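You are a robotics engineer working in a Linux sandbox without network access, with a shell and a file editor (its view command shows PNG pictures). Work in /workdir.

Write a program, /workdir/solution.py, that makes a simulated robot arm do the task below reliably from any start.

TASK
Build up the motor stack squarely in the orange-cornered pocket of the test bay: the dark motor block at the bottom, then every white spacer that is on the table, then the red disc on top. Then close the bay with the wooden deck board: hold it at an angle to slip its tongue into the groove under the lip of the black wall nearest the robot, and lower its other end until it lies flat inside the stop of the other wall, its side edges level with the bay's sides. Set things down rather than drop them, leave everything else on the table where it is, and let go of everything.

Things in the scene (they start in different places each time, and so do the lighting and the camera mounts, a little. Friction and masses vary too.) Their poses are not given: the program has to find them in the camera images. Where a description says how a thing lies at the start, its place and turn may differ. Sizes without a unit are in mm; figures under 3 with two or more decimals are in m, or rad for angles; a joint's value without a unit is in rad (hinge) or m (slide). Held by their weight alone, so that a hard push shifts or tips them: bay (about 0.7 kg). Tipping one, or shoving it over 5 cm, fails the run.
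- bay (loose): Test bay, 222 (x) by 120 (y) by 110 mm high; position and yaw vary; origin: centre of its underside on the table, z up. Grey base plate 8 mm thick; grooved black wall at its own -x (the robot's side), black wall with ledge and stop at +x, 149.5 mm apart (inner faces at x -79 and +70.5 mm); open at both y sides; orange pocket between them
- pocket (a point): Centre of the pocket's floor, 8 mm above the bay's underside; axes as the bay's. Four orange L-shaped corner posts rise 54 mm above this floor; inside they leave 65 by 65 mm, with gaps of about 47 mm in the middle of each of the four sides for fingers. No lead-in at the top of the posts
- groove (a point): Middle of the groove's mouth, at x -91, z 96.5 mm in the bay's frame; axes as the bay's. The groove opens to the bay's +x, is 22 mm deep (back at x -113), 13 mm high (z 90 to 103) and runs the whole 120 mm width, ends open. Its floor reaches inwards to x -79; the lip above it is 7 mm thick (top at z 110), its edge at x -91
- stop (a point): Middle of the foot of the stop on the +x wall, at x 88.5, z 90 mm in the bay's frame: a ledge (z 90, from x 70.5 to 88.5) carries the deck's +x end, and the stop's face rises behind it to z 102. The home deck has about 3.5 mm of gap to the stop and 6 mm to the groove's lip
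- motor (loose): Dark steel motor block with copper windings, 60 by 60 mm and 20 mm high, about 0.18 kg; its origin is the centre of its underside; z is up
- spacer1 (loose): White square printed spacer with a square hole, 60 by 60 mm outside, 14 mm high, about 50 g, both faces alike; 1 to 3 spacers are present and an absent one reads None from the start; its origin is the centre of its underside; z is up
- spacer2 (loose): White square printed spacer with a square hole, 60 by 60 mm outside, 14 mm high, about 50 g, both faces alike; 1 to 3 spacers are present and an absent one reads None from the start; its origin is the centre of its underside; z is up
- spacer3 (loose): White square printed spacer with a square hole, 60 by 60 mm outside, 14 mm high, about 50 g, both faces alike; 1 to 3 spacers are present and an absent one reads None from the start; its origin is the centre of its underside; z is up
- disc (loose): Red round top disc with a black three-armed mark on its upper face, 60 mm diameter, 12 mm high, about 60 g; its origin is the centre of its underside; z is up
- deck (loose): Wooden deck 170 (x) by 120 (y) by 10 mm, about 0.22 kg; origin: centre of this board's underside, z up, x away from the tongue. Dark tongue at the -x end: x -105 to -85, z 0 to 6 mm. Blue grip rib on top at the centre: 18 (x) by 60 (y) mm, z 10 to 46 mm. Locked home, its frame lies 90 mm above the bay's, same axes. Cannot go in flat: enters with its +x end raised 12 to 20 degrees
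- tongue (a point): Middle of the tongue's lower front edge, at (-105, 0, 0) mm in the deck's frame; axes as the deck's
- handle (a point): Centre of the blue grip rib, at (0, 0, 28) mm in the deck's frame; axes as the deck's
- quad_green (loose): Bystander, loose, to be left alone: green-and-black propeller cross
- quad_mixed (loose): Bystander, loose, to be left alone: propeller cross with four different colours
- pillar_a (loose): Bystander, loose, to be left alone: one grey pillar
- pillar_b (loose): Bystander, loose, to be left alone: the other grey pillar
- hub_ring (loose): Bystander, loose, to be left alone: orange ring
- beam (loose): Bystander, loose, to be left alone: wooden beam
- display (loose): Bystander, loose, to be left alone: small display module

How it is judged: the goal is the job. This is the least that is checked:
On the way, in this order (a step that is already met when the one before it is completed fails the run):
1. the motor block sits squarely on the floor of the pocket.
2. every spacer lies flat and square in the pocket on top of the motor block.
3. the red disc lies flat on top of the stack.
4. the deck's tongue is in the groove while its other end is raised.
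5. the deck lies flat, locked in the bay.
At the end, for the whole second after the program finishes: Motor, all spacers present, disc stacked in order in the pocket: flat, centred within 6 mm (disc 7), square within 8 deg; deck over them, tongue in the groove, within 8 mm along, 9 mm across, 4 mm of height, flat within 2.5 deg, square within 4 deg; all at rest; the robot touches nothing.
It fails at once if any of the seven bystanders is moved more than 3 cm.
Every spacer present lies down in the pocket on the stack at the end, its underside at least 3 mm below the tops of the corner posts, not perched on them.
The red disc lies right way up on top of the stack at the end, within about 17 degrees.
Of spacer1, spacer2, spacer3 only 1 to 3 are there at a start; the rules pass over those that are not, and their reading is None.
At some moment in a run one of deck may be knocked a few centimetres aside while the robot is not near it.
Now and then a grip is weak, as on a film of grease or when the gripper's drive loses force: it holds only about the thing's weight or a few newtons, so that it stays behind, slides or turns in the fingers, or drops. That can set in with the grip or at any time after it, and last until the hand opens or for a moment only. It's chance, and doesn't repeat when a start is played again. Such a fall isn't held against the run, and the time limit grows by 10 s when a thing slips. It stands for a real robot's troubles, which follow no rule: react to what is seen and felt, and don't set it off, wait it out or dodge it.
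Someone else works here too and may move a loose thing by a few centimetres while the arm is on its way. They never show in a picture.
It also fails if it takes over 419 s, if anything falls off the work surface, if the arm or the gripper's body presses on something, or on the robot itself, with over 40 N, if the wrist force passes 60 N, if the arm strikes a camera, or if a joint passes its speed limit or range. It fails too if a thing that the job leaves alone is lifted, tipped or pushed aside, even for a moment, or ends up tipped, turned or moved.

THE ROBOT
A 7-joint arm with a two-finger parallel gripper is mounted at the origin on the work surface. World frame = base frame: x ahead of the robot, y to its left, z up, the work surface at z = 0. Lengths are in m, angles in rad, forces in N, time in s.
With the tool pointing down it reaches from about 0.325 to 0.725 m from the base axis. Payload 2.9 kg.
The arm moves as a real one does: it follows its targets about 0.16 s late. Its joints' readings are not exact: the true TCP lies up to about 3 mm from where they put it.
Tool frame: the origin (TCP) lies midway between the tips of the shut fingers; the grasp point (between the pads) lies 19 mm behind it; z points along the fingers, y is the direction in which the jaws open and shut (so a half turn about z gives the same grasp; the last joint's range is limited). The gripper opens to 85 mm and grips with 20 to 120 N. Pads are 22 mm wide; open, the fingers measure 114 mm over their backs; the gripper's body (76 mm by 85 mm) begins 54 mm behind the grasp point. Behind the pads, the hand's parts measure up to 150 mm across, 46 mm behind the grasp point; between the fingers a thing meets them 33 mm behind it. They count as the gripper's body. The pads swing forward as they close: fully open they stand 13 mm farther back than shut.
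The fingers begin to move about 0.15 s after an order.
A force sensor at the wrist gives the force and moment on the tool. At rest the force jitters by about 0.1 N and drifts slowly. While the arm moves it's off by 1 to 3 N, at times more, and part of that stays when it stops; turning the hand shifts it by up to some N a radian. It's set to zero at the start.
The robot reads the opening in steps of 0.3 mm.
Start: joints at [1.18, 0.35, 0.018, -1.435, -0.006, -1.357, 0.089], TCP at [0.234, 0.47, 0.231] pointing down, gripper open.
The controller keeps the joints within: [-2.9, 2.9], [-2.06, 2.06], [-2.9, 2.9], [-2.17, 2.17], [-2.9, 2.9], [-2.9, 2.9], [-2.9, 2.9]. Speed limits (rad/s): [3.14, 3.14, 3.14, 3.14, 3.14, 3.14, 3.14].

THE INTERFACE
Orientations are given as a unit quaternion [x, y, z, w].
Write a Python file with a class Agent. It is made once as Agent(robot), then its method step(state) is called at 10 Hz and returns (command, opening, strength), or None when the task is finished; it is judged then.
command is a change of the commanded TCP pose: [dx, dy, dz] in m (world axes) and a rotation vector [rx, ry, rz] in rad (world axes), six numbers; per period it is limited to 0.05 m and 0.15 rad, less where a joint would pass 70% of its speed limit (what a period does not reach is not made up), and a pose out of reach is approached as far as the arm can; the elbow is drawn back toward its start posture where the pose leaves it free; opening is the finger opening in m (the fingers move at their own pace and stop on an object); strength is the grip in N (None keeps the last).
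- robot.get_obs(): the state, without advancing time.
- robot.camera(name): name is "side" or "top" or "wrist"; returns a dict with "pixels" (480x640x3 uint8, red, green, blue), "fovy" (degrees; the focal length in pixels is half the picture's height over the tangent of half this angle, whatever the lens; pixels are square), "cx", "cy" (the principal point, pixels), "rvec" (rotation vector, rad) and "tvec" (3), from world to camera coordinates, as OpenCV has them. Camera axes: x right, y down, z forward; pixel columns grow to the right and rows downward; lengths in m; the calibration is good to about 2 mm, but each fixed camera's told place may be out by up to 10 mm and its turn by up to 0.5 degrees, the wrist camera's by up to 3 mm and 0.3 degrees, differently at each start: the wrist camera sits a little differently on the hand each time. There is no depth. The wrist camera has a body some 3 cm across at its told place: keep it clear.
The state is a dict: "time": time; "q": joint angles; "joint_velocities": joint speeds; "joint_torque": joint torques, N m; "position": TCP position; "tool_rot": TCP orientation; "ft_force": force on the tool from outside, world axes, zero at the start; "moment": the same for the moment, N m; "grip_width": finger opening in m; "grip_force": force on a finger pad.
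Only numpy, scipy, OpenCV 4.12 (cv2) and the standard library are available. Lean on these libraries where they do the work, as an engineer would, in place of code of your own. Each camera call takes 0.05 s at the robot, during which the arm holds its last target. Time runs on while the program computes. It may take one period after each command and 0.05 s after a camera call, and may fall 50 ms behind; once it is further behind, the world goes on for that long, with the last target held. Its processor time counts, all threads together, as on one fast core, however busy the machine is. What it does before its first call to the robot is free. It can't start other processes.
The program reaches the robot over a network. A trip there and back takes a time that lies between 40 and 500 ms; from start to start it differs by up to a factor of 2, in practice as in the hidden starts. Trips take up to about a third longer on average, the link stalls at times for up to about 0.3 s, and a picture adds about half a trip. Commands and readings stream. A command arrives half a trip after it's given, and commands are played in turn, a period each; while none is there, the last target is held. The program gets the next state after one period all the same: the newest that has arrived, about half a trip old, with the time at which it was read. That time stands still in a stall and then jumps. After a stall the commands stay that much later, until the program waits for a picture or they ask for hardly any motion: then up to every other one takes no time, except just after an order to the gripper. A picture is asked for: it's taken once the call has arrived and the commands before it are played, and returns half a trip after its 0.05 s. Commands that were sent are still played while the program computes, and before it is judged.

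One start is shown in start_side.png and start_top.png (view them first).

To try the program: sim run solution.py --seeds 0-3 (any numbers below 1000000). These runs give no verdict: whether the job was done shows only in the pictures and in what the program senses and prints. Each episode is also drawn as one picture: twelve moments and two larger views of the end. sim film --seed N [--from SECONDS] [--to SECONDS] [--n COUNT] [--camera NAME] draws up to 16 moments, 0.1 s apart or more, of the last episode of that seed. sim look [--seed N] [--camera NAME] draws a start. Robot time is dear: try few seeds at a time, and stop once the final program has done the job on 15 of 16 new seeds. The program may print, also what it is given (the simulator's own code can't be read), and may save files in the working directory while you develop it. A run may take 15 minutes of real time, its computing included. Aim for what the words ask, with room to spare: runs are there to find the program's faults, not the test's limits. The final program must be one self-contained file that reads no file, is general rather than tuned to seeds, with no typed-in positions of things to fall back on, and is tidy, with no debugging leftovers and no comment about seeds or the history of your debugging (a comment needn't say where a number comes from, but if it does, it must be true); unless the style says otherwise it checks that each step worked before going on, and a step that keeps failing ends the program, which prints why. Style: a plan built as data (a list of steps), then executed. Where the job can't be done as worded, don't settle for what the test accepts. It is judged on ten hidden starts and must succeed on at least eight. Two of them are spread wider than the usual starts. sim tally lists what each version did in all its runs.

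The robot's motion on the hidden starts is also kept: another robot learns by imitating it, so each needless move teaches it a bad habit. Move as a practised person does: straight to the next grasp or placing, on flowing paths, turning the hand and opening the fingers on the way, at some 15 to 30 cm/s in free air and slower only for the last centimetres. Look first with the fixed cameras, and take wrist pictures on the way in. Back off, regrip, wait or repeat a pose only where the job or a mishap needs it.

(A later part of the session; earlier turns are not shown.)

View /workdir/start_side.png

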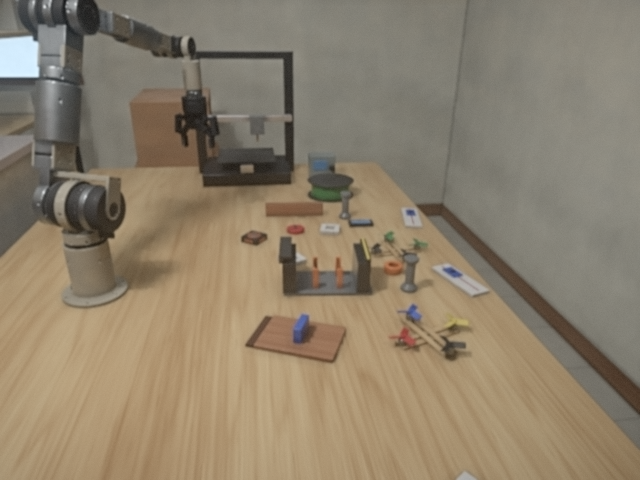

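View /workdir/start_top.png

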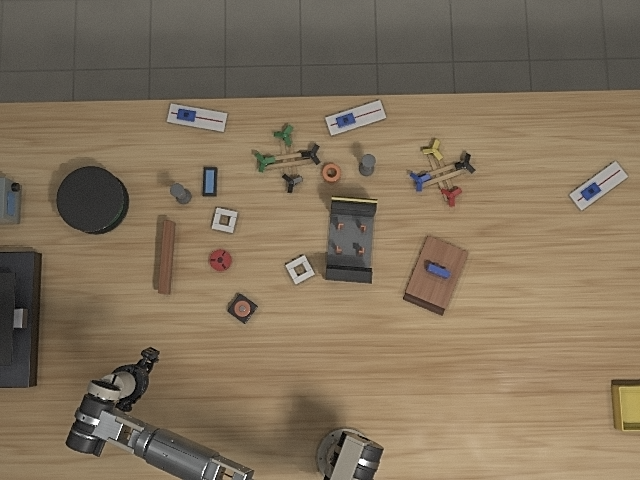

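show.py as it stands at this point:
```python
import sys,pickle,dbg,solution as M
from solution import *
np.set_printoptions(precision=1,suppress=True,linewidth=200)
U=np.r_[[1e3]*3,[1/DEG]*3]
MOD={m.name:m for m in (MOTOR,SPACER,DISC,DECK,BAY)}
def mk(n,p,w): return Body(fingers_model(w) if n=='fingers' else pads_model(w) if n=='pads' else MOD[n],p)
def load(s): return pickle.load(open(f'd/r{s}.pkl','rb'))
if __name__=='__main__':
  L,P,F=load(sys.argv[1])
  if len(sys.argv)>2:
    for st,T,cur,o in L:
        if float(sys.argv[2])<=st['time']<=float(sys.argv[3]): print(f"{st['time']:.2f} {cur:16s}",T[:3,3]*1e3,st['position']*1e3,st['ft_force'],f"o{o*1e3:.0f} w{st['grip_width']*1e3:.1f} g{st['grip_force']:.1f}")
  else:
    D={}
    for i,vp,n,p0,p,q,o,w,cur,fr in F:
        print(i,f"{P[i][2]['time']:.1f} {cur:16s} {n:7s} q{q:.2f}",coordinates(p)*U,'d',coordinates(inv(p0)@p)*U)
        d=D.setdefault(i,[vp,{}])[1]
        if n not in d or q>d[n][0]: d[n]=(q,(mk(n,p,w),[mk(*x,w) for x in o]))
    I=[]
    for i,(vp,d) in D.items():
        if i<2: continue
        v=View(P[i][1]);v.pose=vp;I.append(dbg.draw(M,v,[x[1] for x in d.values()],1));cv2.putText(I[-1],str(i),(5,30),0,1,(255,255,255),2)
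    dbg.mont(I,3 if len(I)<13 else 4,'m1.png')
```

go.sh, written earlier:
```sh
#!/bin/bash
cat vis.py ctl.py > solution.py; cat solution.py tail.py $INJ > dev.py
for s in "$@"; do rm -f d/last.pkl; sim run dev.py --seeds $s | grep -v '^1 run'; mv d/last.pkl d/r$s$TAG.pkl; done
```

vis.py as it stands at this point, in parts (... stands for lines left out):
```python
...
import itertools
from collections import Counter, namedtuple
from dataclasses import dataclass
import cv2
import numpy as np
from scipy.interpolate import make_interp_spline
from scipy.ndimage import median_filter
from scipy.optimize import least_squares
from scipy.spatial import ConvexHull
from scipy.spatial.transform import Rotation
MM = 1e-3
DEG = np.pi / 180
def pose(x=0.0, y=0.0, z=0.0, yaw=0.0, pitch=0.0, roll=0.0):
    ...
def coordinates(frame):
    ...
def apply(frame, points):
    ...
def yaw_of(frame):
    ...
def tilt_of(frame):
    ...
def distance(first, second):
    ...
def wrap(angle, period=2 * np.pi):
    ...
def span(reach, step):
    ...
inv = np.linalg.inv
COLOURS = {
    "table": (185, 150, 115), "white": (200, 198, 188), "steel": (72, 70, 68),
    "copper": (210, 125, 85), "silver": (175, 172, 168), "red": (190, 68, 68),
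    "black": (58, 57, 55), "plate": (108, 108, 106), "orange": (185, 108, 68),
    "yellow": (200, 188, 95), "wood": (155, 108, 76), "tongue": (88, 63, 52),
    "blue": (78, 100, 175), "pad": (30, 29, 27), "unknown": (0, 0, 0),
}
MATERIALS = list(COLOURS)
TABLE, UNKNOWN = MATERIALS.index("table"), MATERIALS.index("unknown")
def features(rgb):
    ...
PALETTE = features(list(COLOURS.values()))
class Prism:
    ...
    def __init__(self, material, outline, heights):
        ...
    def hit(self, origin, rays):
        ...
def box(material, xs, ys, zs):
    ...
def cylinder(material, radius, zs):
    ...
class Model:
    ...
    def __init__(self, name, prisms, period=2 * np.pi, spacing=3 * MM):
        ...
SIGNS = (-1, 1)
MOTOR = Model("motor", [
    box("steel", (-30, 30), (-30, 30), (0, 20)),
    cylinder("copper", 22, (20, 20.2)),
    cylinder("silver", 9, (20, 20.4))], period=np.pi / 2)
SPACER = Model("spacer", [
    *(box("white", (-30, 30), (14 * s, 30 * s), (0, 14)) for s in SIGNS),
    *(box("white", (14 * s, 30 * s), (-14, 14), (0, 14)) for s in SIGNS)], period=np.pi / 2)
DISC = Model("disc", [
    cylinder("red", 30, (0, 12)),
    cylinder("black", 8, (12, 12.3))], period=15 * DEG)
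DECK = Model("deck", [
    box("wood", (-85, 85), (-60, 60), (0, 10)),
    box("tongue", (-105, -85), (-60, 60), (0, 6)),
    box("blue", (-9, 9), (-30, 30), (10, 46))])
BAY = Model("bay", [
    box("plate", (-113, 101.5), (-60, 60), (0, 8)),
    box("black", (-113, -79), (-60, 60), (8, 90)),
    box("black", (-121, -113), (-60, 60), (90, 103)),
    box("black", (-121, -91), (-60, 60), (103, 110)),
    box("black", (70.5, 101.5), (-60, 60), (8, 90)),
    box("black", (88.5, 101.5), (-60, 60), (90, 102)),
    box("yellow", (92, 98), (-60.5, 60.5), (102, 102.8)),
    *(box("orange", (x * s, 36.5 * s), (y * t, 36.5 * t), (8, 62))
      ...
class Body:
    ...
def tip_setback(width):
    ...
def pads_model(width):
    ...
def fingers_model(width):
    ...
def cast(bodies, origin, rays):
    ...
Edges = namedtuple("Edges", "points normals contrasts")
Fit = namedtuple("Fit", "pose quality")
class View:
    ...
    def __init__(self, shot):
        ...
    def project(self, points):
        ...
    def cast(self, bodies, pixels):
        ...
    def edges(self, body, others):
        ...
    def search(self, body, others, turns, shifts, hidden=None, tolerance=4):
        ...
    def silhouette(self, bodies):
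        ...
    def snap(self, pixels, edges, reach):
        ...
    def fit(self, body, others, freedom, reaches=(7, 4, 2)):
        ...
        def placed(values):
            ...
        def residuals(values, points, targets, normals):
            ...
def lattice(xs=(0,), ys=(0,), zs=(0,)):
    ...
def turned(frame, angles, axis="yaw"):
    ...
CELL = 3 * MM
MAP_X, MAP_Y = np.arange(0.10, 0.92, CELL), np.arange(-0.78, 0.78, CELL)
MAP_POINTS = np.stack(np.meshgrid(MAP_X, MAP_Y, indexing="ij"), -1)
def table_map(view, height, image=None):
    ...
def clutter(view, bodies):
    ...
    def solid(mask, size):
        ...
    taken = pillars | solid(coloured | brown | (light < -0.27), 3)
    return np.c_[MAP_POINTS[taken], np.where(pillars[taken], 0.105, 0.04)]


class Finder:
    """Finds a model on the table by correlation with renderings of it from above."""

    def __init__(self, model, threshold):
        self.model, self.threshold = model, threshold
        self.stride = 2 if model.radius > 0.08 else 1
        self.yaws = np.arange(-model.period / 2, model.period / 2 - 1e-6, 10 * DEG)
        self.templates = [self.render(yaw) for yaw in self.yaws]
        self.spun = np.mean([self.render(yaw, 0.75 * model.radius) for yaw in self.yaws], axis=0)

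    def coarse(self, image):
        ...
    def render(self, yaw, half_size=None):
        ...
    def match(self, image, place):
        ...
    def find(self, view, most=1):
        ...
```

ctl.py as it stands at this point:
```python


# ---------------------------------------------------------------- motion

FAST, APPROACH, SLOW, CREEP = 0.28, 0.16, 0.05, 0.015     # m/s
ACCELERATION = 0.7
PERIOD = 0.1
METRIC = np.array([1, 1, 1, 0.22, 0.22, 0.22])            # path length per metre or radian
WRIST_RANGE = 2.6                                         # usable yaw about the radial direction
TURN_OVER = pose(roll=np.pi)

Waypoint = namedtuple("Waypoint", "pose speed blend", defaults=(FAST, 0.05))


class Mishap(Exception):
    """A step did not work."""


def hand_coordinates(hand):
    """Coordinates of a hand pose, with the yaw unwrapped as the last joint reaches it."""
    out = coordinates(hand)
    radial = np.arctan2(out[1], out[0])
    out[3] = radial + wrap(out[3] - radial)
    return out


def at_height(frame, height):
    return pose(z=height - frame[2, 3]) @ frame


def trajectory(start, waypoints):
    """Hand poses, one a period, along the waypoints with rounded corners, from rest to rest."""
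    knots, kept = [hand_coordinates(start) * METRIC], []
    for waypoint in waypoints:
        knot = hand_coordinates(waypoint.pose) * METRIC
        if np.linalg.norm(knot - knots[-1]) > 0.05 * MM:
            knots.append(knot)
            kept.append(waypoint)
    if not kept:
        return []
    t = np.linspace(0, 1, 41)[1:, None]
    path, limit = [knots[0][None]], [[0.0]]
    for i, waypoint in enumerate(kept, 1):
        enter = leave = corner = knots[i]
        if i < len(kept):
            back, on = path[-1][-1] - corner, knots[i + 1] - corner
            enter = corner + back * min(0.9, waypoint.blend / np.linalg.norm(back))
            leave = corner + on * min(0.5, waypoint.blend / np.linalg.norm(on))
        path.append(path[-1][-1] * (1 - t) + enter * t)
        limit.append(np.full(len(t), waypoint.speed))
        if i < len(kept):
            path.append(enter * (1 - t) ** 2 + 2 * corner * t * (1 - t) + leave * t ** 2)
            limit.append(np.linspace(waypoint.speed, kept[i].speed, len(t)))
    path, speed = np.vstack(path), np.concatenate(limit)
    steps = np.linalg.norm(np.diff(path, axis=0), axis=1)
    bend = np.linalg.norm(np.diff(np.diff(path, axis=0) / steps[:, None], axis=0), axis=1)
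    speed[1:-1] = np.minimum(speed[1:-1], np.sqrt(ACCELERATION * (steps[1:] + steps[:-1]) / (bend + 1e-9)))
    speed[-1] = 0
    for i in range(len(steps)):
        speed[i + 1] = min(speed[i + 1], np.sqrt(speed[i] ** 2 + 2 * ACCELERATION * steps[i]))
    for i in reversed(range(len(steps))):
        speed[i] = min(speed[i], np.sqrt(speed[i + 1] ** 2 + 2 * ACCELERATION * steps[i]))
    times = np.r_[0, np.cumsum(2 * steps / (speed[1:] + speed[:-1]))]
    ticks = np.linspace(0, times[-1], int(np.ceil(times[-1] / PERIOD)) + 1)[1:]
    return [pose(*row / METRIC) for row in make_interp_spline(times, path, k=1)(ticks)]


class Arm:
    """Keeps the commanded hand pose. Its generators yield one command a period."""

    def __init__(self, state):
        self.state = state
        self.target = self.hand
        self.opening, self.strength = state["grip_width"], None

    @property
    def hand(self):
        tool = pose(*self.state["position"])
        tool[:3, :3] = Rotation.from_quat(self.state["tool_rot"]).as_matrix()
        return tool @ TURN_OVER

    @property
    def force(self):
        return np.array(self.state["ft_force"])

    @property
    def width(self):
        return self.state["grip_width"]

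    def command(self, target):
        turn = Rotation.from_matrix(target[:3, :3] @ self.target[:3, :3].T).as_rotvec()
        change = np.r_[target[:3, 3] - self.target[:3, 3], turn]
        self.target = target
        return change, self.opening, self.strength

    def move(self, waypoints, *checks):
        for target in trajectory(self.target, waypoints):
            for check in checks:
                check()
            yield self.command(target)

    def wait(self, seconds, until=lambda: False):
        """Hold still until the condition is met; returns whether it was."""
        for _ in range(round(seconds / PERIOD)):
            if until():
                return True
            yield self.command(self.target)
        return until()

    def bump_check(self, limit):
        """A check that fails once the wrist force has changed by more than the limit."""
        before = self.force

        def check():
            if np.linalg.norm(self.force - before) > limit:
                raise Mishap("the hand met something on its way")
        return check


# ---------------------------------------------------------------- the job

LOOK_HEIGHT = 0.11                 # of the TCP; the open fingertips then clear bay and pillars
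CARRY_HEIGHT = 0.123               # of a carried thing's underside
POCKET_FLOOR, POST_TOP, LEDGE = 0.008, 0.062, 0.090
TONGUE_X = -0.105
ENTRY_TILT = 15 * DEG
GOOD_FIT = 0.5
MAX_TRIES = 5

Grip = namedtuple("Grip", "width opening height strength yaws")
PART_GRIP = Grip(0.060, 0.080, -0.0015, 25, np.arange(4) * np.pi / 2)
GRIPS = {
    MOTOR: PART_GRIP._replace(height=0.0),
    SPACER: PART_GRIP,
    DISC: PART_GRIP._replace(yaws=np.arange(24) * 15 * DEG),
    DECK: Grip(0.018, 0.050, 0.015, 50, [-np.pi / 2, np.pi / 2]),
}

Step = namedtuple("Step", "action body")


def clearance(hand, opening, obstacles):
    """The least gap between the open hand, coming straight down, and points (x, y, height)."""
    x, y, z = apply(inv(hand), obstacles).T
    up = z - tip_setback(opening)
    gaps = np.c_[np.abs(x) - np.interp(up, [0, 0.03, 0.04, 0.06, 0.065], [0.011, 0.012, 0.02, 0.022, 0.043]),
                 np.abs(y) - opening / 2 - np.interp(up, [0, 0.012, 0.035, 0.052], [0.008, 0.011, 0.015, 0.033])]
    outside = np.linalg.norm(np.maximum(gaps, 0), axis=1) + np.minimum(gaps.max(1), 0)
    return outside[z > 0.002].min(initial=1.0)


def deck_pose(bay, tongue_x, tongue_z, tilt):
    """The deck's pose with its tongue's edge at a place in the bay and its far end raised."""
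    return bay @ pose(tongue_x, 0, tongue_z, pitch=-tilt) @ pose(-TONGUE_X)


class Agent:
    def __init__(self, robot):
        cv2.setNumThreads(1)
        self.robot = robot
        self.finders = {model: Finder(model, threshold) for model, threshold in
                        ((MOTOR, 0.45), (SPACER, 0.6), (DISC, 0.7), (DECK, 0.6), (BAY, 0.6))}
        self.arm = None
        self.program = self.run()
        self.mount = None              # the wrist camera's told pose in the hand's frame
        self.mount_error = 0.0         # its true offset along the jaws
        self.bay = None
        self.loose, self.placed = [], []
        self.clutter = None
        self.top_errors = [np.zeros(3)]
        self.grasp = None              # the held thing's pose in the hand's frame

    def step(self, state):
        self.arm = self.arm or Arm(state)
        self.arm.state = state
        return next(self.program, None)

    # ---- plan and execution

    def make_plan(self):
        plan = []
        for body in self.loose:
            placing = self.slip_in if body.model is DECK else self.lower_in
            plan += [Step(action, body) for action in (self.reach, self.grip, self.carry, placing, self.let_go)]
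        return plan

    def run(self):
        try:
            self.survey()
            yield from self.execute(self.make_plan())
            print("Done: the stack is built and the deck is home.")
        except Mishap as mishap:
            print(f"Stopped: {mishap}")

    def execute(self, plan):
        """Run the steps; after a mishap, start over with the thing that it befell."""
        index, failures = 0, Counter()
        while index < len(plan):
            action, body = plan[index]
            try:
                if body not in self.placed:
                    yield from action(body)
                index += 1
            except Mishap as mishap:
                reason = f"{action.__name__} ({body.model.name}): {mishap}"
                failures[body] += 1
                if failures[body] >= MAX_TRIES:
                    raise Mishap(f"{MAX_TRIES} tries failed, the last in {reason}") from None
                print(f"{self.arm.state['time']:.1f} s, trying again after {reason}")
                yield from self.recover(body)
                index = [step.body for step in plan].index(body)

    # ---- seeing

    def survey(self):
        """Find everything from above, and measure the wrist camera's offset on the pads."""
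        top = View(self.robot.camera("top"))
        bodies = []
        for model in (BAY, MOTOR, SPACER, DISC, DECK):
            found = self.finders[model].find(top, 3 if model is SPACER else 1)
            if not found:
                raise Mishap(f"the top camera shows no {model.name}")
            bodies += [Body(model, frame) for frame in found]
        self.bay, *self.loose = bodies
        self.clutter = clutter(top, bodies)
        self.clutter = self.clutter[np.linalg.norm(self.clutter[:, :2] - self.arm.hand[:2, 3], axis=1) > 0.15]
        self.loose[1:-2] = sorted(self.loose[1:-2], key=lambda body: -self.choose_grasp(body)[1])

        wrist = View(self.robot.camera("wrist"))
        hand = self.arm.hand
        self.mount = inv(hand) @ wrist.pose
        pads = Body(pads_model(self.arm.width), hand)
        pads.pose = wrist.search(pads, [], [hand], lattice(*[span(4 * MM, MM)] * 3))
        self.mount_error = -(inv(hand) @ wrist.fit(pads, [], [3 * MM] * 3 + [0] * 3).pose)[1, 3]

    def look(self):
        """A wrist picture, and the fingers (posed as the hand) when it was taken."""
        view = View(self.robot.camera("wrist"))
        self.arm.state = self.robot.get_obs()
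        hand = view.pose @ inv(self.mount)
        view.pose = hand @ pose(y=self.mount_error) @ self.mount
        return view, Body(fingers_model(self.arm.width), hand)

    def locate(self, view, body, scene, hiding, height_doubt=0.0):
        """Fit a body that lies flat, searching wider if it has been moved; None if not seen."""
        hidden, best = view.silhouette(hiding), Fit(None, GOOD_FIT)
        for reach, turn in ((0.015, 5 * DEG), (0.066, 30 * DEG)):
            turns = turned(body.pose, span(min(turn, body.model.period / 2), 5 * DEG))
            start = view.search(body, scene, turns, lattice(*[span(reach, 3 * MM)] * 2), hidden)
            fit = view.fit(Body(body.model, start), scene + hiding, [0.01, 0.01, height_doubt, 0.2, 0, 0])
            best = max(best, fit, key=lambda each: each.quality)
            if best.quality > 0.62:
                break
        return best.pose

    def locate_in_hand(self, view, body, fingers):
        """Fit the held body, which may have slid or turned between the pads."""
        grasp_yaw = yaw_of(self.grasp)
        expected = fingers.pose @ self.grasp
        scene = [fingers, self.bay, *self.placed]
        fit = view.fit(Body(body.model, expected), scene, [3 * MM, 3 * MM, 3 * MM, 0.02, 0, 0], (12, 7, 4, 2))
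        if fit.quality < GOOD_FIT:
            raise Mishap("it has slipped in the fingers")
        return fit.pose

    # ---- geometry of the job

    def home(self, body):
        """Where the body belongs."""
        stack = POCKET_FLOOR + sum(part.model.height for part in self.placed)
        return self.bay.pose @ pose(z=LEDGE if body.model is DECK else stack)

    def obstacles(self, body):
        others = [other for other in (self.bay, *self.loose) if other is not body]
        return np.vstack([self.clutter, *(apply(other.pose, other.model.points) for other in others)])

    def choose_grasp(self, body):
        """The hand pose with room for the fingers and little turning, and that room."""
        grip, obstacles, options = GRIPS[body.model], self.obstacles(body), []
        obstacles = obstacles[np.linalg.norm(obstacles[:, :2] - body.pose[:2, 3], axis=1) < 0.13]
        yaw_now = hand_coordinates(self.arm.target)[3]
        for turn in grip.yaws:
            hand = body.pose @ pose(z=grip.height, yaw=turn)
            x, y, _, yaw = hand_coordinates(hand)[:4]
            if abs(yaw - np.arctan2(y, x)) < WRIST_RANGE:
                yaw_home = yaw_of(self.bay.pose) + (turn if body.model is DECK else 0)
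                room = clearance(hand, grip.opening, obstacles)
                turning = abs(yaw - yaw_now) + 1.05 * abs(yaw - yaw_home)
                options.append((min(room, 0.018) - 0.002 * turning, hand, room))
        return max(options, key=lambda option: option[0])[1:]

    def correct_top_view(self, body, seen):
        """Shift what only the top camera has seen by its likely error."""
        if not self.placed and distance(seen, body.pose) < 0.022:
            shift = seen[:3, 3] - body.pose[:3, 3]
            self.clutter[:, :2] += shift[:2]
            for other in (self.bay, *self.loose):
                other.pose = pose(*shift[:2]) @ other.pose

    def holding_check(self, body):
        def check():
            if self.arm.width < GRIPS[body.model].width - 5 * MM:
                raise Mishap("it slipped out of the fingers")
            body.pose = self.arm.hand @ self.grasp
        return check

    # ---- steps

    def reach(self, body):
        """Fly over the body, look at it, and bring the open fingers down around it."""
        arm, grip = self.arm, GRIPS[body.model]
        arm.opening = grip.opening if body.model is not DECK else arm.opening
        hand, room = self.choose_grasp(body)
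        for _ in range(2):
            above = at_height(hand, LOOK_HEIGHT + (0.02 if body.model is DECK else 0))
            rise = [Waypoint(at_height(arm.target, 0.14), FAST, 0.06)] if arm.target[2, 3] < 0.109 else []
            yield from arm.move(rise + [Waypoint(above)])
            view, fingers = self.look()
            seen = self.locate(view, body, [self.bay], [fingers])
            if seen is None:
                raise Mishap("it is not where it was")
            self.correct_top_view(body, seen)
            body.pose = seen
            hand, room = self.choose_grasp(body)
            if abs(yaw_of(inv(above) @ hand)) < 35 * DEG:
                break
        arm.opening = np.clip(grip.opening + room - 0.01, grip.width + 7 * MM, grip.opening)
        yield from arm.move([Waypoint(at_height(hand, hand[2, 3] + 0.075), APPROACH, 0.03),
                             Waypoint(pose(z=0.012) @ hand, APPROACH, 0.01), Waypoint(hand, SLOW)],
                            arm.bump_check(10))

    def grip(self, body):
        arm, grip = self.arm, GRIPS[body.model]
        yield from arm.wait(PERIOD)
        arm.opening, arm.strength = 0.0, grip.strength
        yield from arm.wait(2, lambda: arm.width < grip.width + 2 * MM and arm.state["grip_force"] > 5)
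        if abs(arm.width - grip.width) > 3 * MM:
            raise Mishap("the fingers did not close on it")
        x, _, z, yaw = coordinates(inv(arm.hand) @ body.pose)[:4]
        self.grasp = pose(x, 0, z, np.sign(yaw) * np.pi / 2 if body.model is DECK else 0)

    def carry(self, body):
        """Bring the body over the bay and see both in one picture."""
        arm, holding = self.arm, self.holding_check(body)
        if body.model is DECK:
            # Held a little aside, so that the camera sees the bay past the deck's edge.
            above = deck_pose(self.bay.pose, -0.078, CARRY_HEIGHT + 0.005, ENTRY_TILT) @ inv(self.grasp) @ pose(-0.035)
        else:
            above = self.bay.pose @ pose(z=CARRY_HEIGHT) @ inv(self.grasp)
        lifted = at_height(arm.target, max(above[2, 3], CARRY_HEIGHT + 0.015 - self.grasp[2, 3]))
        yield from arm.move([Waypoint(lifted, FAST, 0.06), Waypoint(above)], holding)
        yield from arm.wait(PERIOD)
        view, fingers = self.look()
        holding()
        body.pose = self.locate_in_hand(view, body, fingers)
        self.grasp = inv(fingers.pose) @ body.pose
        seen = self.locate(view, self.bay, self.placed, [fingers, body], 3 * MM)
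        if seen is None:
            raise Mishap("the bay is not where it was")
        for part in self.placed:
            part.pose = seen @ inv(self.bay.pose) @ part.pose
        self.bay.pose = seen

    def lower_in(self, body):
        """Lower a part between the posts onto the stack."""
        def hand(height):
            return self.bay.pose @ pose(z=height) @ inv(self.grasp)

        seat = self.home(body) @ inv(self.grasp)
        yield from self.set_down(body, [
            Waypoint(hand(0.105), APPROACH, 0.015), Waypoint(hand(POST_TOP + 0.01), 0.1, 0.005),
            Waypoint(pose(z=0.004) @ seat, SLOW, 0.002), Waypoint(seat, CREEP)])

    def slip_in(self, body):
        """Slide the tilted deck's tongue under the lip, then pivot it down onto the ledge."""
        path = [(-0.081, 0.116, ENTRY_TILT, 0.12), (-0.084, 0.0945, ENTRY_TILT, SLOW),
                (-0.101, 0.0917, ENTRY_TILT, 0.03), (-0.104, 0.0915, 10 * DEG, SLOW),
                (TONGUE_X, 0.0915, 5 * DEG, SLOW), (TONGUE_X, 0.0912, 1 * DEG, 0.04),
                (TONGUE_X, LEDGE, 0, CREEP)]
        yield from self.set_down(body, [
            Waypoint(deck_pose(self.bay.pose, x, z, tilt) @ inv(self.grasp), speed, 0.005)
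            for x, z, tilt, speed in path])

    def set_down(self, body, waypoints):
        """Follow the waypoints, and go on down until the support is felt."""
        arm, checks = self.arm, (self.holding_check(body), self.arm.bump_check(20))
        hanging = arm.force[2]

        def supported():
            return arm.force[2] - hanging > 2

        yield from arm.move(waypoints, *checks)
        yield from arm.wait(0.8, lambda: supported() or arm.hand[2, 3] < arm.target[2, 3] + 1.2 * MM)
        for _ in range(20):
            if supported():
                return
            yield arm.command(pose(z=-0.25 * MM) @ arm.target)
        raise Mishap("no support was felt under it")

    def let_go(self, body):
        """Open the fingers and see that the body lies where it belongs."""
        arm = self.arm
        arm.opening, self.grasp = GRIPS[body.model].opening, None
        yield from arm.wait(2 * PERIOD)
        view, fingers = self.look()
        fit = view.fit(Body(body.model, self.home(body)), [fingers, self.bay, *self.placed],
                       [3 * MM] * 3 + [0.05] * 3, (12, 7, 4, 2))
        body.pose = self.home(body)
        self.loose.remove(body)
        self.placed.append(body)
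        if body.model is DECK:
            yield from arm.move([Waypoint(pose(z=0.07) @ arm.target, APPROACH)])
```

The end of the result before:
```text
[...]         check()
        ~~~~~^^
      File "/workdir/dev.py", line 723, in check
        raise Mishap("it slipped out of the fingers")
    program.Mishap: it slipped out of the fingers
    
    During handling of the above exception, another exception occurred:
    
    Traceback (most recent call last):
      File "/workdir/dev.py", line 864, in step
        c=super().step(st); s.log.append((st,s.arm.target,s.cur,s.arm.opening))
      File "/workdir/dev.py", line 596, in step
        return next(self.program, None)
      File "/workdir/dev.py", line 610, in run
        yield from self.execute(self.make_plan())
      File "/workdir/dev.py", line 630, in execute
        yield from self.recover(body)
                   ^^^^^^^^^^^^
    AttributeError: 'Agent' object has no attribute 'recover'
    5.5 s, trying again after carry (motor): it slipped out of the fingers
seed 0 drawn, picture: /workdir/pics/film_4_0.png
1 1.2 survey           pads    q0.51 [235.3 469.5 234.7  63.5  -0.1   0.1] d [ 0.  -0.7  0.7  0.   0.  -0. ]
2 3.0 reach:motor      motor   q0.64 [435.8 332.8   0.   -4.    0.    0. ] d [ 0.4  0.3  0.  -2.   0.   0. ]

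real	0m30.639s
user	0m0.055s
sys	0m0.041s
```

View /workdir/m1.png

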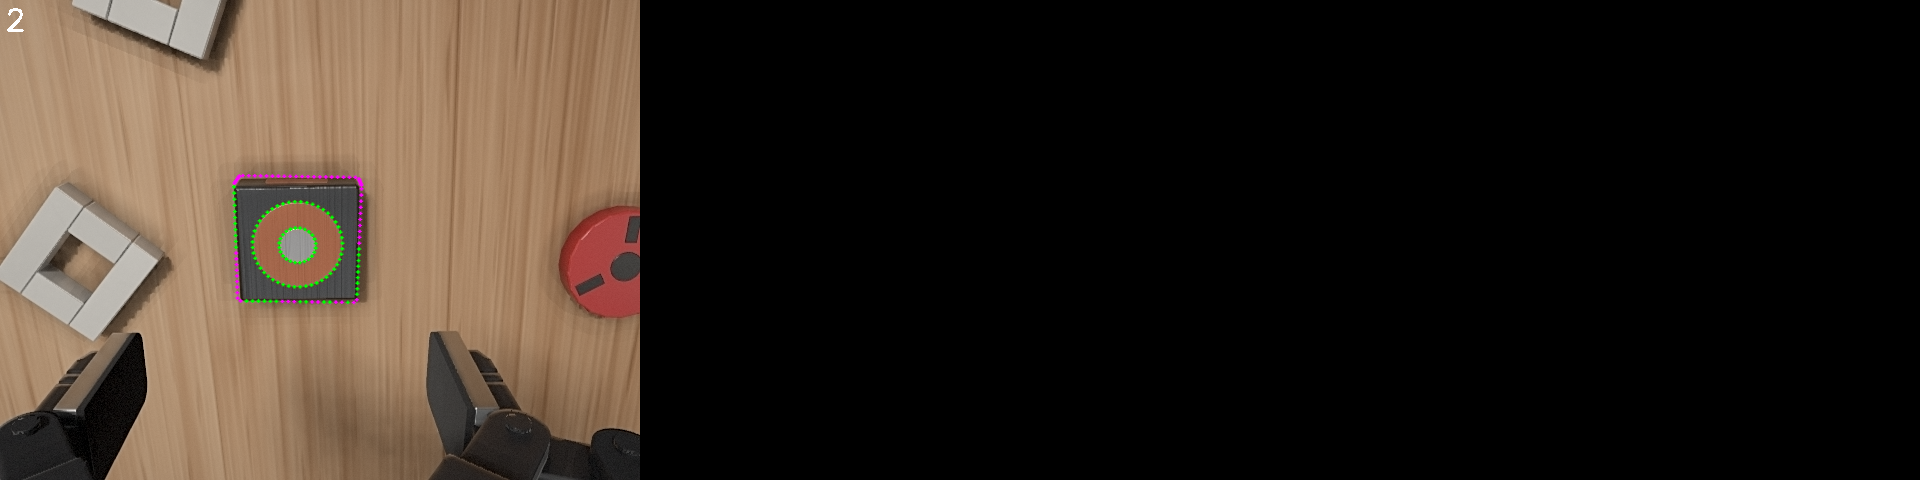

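```bash
cd /workdir; python3 show.py 0 0 6; python3 -c "
from show import *
L,P,F=load(0)
print(L[0][0]['position']*1e3,[(p[2]['time'],p[2]['position']*1e3) for p in P],View(P[1][1]).pose[:3,3]*1e3)"
```

```text
0.00 reach:motor      [237.2 468.6 229. ] [233.7 470.8 231. ] [0. 0. 0.] o80 w85.5 g0.0
1.27 reach:motor      [243.2 464.7 225.6] [233.8 470.9 231.1] [ 0.  -0.1  0. ] o80 w85.5 g0.0
1.37 reach:motor      [254.8 457.3 218.9] [233.8 470.9 231.1] [-0.1  0.1  0. ] o80 w85.5 g0.0
1.47 reach:motor      [271.2 446.7 209.5] [233.8 470.9 231.1] [ 0. -0.  0.] o80 w85.5 g0.0
1.60 reach:motor      [290.5 434.3 198.4] [234.6 471.  231.2] [-0.2  0.5 -0.2] o80 w80.5 g0.0
1.67 reach:motor      [310.  421.9 187.2] [236.2 471.2 230.5] [-1.6  1.1  0.6] o80 w79.9 g0.0
1.77 reach:motor      [329.4 409.4 176.1] [246.1 464.7 226.2] [-0.4  1.  -0.4] o80 w79.9 g0.0
1.90 reach:motor      [348.8 396.9 164.9] [264.4 453.7 218.7] [-0.2 -0.   0.4] o80 w79.9 g0.0
2.00 reach:motor      [368.2 384.5 153.8] [280.8 443.4 210.9] [-0.2 -0.1 -0.1] o80 w79.9 g0.0
2.07 reach:motor      [387.6 372.  142.6] [291.6 436.8 205.4] [-0.2 -0.3 -0.3] o80 w79.9 g0.0
2.20 reach:motor      [406.9 359.6 131.5] [313.8 423.1 192. ] [-1.4  0.1  0.1] o80 w79.9 g0.0
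2.28 reach:motor      [423.3 349.  122.1] [330.  412.9 183.1] [0.4 1.  0.3] o80 w79.9 g0.0
2.40 reach:motor      [434.9 341.6 115.5] [352.7 398.6 170.2] [-0.2  0.1 -0.7] o80 w79.9 g0.0
2.46 reach:motor      [440.9 337.7 112. ] [364.  391.4 163.7] [-0.5  0.3 -0.5] o80 w79.9 g0.0
2.57 reach:motor      [444.4 335.5 110. ] [385.5 377.7 151.7] [0.1 0.1 0.3] o80 w79.9 g0.0
2.68 reach:motor      [443.6 335.2 106.7] [406.9 361.6 139. ] [-0.1 -0.1 -0.7] o80 w79.9 g0.0
3.17 reach:motor      [441.3 334.5  97. ] [444.4 333.7 112.3] [-0.2 -0.  -0.5] o80 w79.9 g0.0
3.23 reach:motor      [438.6 333.6  81.9] [444.6 334.  111.7] [-0.1 -0.1 -0.3] o80 w79.9 g0.0
3.39 reach:motor      [436.7 333.1  66.3] [444.7 334.5 110.6] [-0.5 -0.1  0.1] o80 w79.9 g0.0
3.45 reach:motor      [435.9 332.8  50.5] [445.2 334.9 110.1] [-0.7 -0.1  0.2] o80 w79.9 g0.0
3.58 reach:motor      [435.8 332.8  34.7] [445.8 336.3 104.6] [-0.1  0.   0.6] o80 w79.9 g0.0
3.67 reach:motor      [435.8 332.8  19.1] [443.  335.7  95. ] [-0.6  0.1  0. ] o80 w79.9 g0.0
3.77 reach:motor      [435.8 332.8   8.6] [439.9 334.6  80.2] [-0.3 -0.3 -0.2] o80 w79.9 g0.0
3.89 reach:motor      [435.8 332.8   3.2] [438.  334.2  65.4] [-0.1  0.1 -0.3] o80 w79.9 g0.0
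3.97 reach:motor      [435.8 332.8   0. ] [437.2 334.1  54.7] [-0.5  0.1 -0.3] o80 w79.9 g0.0
4.08 grip:motor       [435.8 332.8   0. ] [436.6 334.2  37. ] [-0.  -0.4 -0. ] o80 w79.9 g0.0
4.17 grip:motor       [435.8 332.8   0. ] [436.3 334.   24. ] [-0.2 -0.3 -0.2] o0 w79.9 g0.0
4.26 grip:motor       [435.8 332.8   0. ] [435.7 333.8  14.6] [ 0.  -0.4 -0.1] o0 w79.9 g0.0
4.39 grip:motor       [435.8 332.8   0. ] [435.3 333.7   5.4] [-0.6  0.4 -0.6] o0 w79.9 g0.0
4.49 grip:motor       [435.8 332.8   0. ] [435.3 333.4   2.2] [-0.2  0.4 -0.3] o0 w79.9 g0.0
4.59 grip:motor       [435.8 332.8   0. ] [435.6 332.9   1.1] [-0.1  0.1 -0.2] o0 w79.9 g0.0
4.69 grip:motor       [435.8 332.8   0. ] [435.9 332.5   0.7] [-0.5 -0.   0. ] o0 w67.4 g0.0
4.78 carry:motor      [435.8 332.8   3.5] [436.4 332.4   0.9] [-0.8 -0.4  5.3] o0 w59.1 g31.7
4.88 carry:motor      [435.8 332.8  13.8] [436.5 332.4   1. ] [-0.7  0.5  5.3] o0 w59.1 g31.5
4.96 carry:motor      [435.8 332.8  31.1] [436.4 332.4   0.7] [-0.1  0.3  2.8] o0 w59.1 g31.5
5.08 carry:motor      [435.8 332.8  55.3] [436.3 332.2   0.5] [-0.5  0.4 -0. ] o0 w59.7 g6.6
5.18 carry:motor      [435.9 332.7  83.1] [436.4 332.1   0.5] [-0.5  0.3 -0.3] o0 w60.0 g6.4
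5.28 carry:motor      [437.1 329.1 110. ] [434.2 330.    1.3] [-0.1 -0.3 -2. ] o0 w60.0 g6.0
5.39 carry:motor      [440.5 319.  128.3] [432.7 327.9  11.8] [-0.8  0.6 -1.8] o0 w59.7 g2.6
[233.7 470.8 231. ] [(0.25, array([233.8, 470.9, 231.1])), (1.2, array([233.8, 470.9, 231.1])), (3.05, array([443.1, 333.3, 114.9]))] [277.1 535.2 373.8]
```

```bash
cd /workdir; time ./go.sh 0 | tail -20; python3 show.py 0
```

View /workdir/m1.png

```text
             ^^^^^^^^^^^^^^^
      File "/workdir/dev.py", line 779, in carry
        raise Mishap("the bay is not where it was")
    program.Mishap: the bay is not where it was
    
    During handling of the above exception, another exception occurred:
    
    Traceback (most recent call last):
      File "/workdir/dev.py", line 864, in step
        c=super().step(st); s.log.append((st,s.arm.target,s.cur,s.arm.opening))
      File "/workdir/dev.py", line 596, in step
        return next(self.program, None)
      File "/workdir/dev.py", line 610, in run
        yield from self.execute(self.make_plan())
      File "/workdir/dev.py", line 630, in execute
        yield from self.recover(body)
                   ^^^^^^^^^^^^
    AttributeError: 'Agent' object has no attribute 'recover'
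    8.1 s, trying again after carry (motor): the bay is not where it was
seed 0 drawn, picture: /workdir/pics/film_5_0.png
1 1.2 survey           pads    q0.50 [235.3 469.5 234.7  63.5  -0.1   0.1] d [ 0.  -0.7 -0.3  0.   0.  -0. ]
2 3.0 reach:motor      motor   q0.61 [435.9 332.8   0.   -0.8   0.    0. ] d [0.5 0.4 0.  1.2 0.  0. ]
2 3.0 reach:motor      motor   q0.61 [435.9 332.8   0.   -0.8   0.    0. ] d [0.5 0.4 0.  1.2 0.  0. ]
3 8.1 carry:motor      motor   q0.74 [530.2  46.6 120.5 166.2   0.1   0.1] d [-3.3  1.1 -3.6 -0.8  0.   0. ]
3 8.1 carry:motor      bay     q0.28 [541.4  48.7  -0.7 168.4   0.    0. ] d [ 1.2  0.7 -0.7  0.1  0.   0. ]
3 8.1 carry:motor      bay     q0.30 [482.1  61.1  -1.1 168.2   0.    0. ] d [ 0.6  0.1 -1.1 -0.1  0.   0. ]

real	0m26.094s
user	0m0.088s
sys	0m0.017s
```

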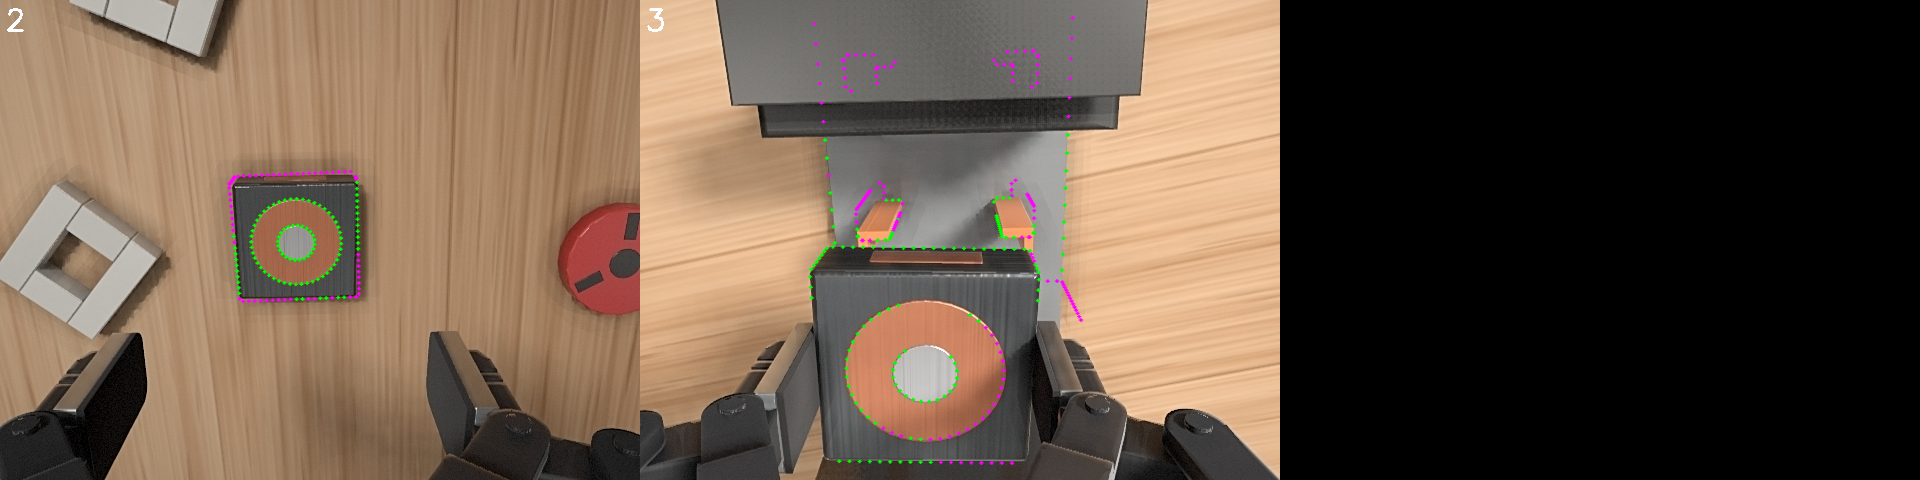

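```bash
cd /workdir; python3 - <<'E'
s=open('vis.py').read()
s=s.replace("def __init__(self, model, threshold):","def __init__(self, model, threshold, yaw_range):").replace("np.arange(-model.period / 2, model.period / 2 - 1e-6, 10 * DEG)","np.arange(-yaw_range, yaw_range, 10) * DEG")
open('vis.py','w').write(s)
s=open('ctl.py').read()
a=s.index("        self.finders =");b=s.index("        self.arm = None")
s=s[:a]+'''        self.finders = {finder.model: finder for finder in (
            Finder(BAY, 0.6, 80), Finder(MOTOR, 0.45, 45), Finder(SPACER, 0.6, 45),
            Finder(DISC, 0.7, 5), Finder(DECK, 0.6, 180))}
'''+s[b:]
open('ctl.py','w').write(s)
E
./go.sh 0 | tail -8; python3 show.py 0
```

View /workdir/m1.png

```text
seed 0: ran (58.78 s, 1.53 s of it while the program computed)
  peaks (forces smoothed over 0.04 s; joint_speed as a share of its limit): {'wrist_N': 18.74, 'joint_speed': 0.32}
  printed:
    Done: the stack is built and the deck is home.
seed 0 drawn, picture: /workdir/pics/film_6_0.png
1 1.1 survey           pads    q0.51 [235.3 469.5 234.6  63.5  -0.1   0.1] d [ 0.  -0.7  0.6  0.   0.  -0. ]
2 3.2 reach:motor      motor   q0.57 [436.8 334.9   0.   -4.1   0.    0. ] d [-1.6 -0.6  0.  -2.2  0.   0. ]
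2 3.2 reach:motor      motor   q0.57 [436.8 334.9   0.   -4.1   0.    0. ] d [-1.6 -0.6  0.  -2.2  0.   0. ]
3 7.8 carry:motor      motor   q0.76 [543.1  50.4 121.2 -10.6   0.   -0.3] d [-1.   1.  -3.3  0.7  0.   0. ]
3 7.8 carry:motor      bay     q0.72 [548.3  50.1  -0.7 -11.7   0.    0. ] d [-0.8 -1.5 -0.7 -0.2  0.   0. ]
4 12.5 let_go:motor     motor   q0.74 [550.3  49.1   6.2 -11.2  -2.    0.1] d [ 2.2 -0.6 -1.1  0.5 -2.   0.1]
5 15.4 reach:spacer     spacer  q0.74 [383.3 462.6   0.  -24.8   0.    0. ] d [ 0.6  0.8  0.  -0.3  0.   0. ]
6 20.2 carry:spacer     spacer  q0.58 [546.8  52.6 121.6 -11.5  -0.   -0. ] d [ 0.3  1.  -2.   0.3  0.   0. ]
6 20.2 carry:spacer     bay     q0.58 [548.2  50.1  -0.4 -11.6   0.    0. ] d [-0.1  0.   0.4  0.1  0.   0. ]
6 20.2 carry:spacer     bay     q0.58 [548.2  50.1  -0.4 -11.6   0.    0. ] d [-0.1  0.   0.4  0.1  0.   0. ]
7 24.7 let_go:spacer    spacer  q0.82 [548.3  49.4  25.4 -12.    0.7   0.7] d [ 0.3 -0.7 -2.3 -0.4  0.7  0.7]
8 27.2 reach:spacer     spacer  q0.79 [324.  326.6   0.  -42.9   0.    0. ] d [ 0.5 -0.2  0.   0.2  0.   0. ]
9 31.7 carry:spacer     spacer  q0.69 [545.   50.4 121.1 -12.1   0.1   0. ] d [ 0.5  1.  -1.9  0.1  0.   0. ]
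9 31.7 carry:spacer     bay     q0.68 [548.2  50.   -0.5 -11.6   0.    0. ] d [ 0.  -0.1 -0.2  0.   0.   0. ]
10 35.4 let_go:spacer    spacer  q0.82 [549.8  49.   41.2 -11.    0.3  -0.1] d [ 1.7 -0.6 -0.3  0.6  0.3 -0.1]
11 37.5 reach:disc       disc    q0.70 [604.8 312.5   0.  -18.4   0.    0. ] d [-0.5 -0.9  0.  -8.5  0.   0. ]
12 41.6 carry:disc       disc    q0.83 [548.   56.8 119.5 -11.6   0.2  -0.1] d [-1.4  0.9 -3.1 -0.3  0.   0. ]
12 41.6 carry:disc       bay     q0.72 [548.4  50.2  -0.9 -11.9   0.    0. ] d [ 0.2  0.3 -0.4 -0.2  0.   0. ]
13 44.9 let_go:disc      disc    q0.94 [549.4  49.6  53.4 -11.4  -0.8   0.7] d [ 1.1 -0.4 -1.7  0.4 -0.8  0.7]
14 47.5 reach:deck       deck    q0.78 [ 550.2 -373.5    0.  -107.8    0.     0. ] d [-1.2 -0.   0.  -0.2  0.   0. ]
15 52.8 carry:deck       deck    q0.72 [564.2   8.2 151.4 -12.2 -14.9  -0.2] d [-0.9 -1.7 -3.3  0.1  0.  -0. ]
15 52.8 carry:deck       bay     q0.63 [546.7  48.    1.8 -11.9   0.    0. ] d [-1.8  0.4  2.7 -0.   0.   0. ]
16 56.5 let_go:deck      deck    q0.52 [550.1  47.   91.9 -12.8  -2.4   1.7] d [ 3.5 -0.3  0.1 -0.9 -2.4  1.7]
```

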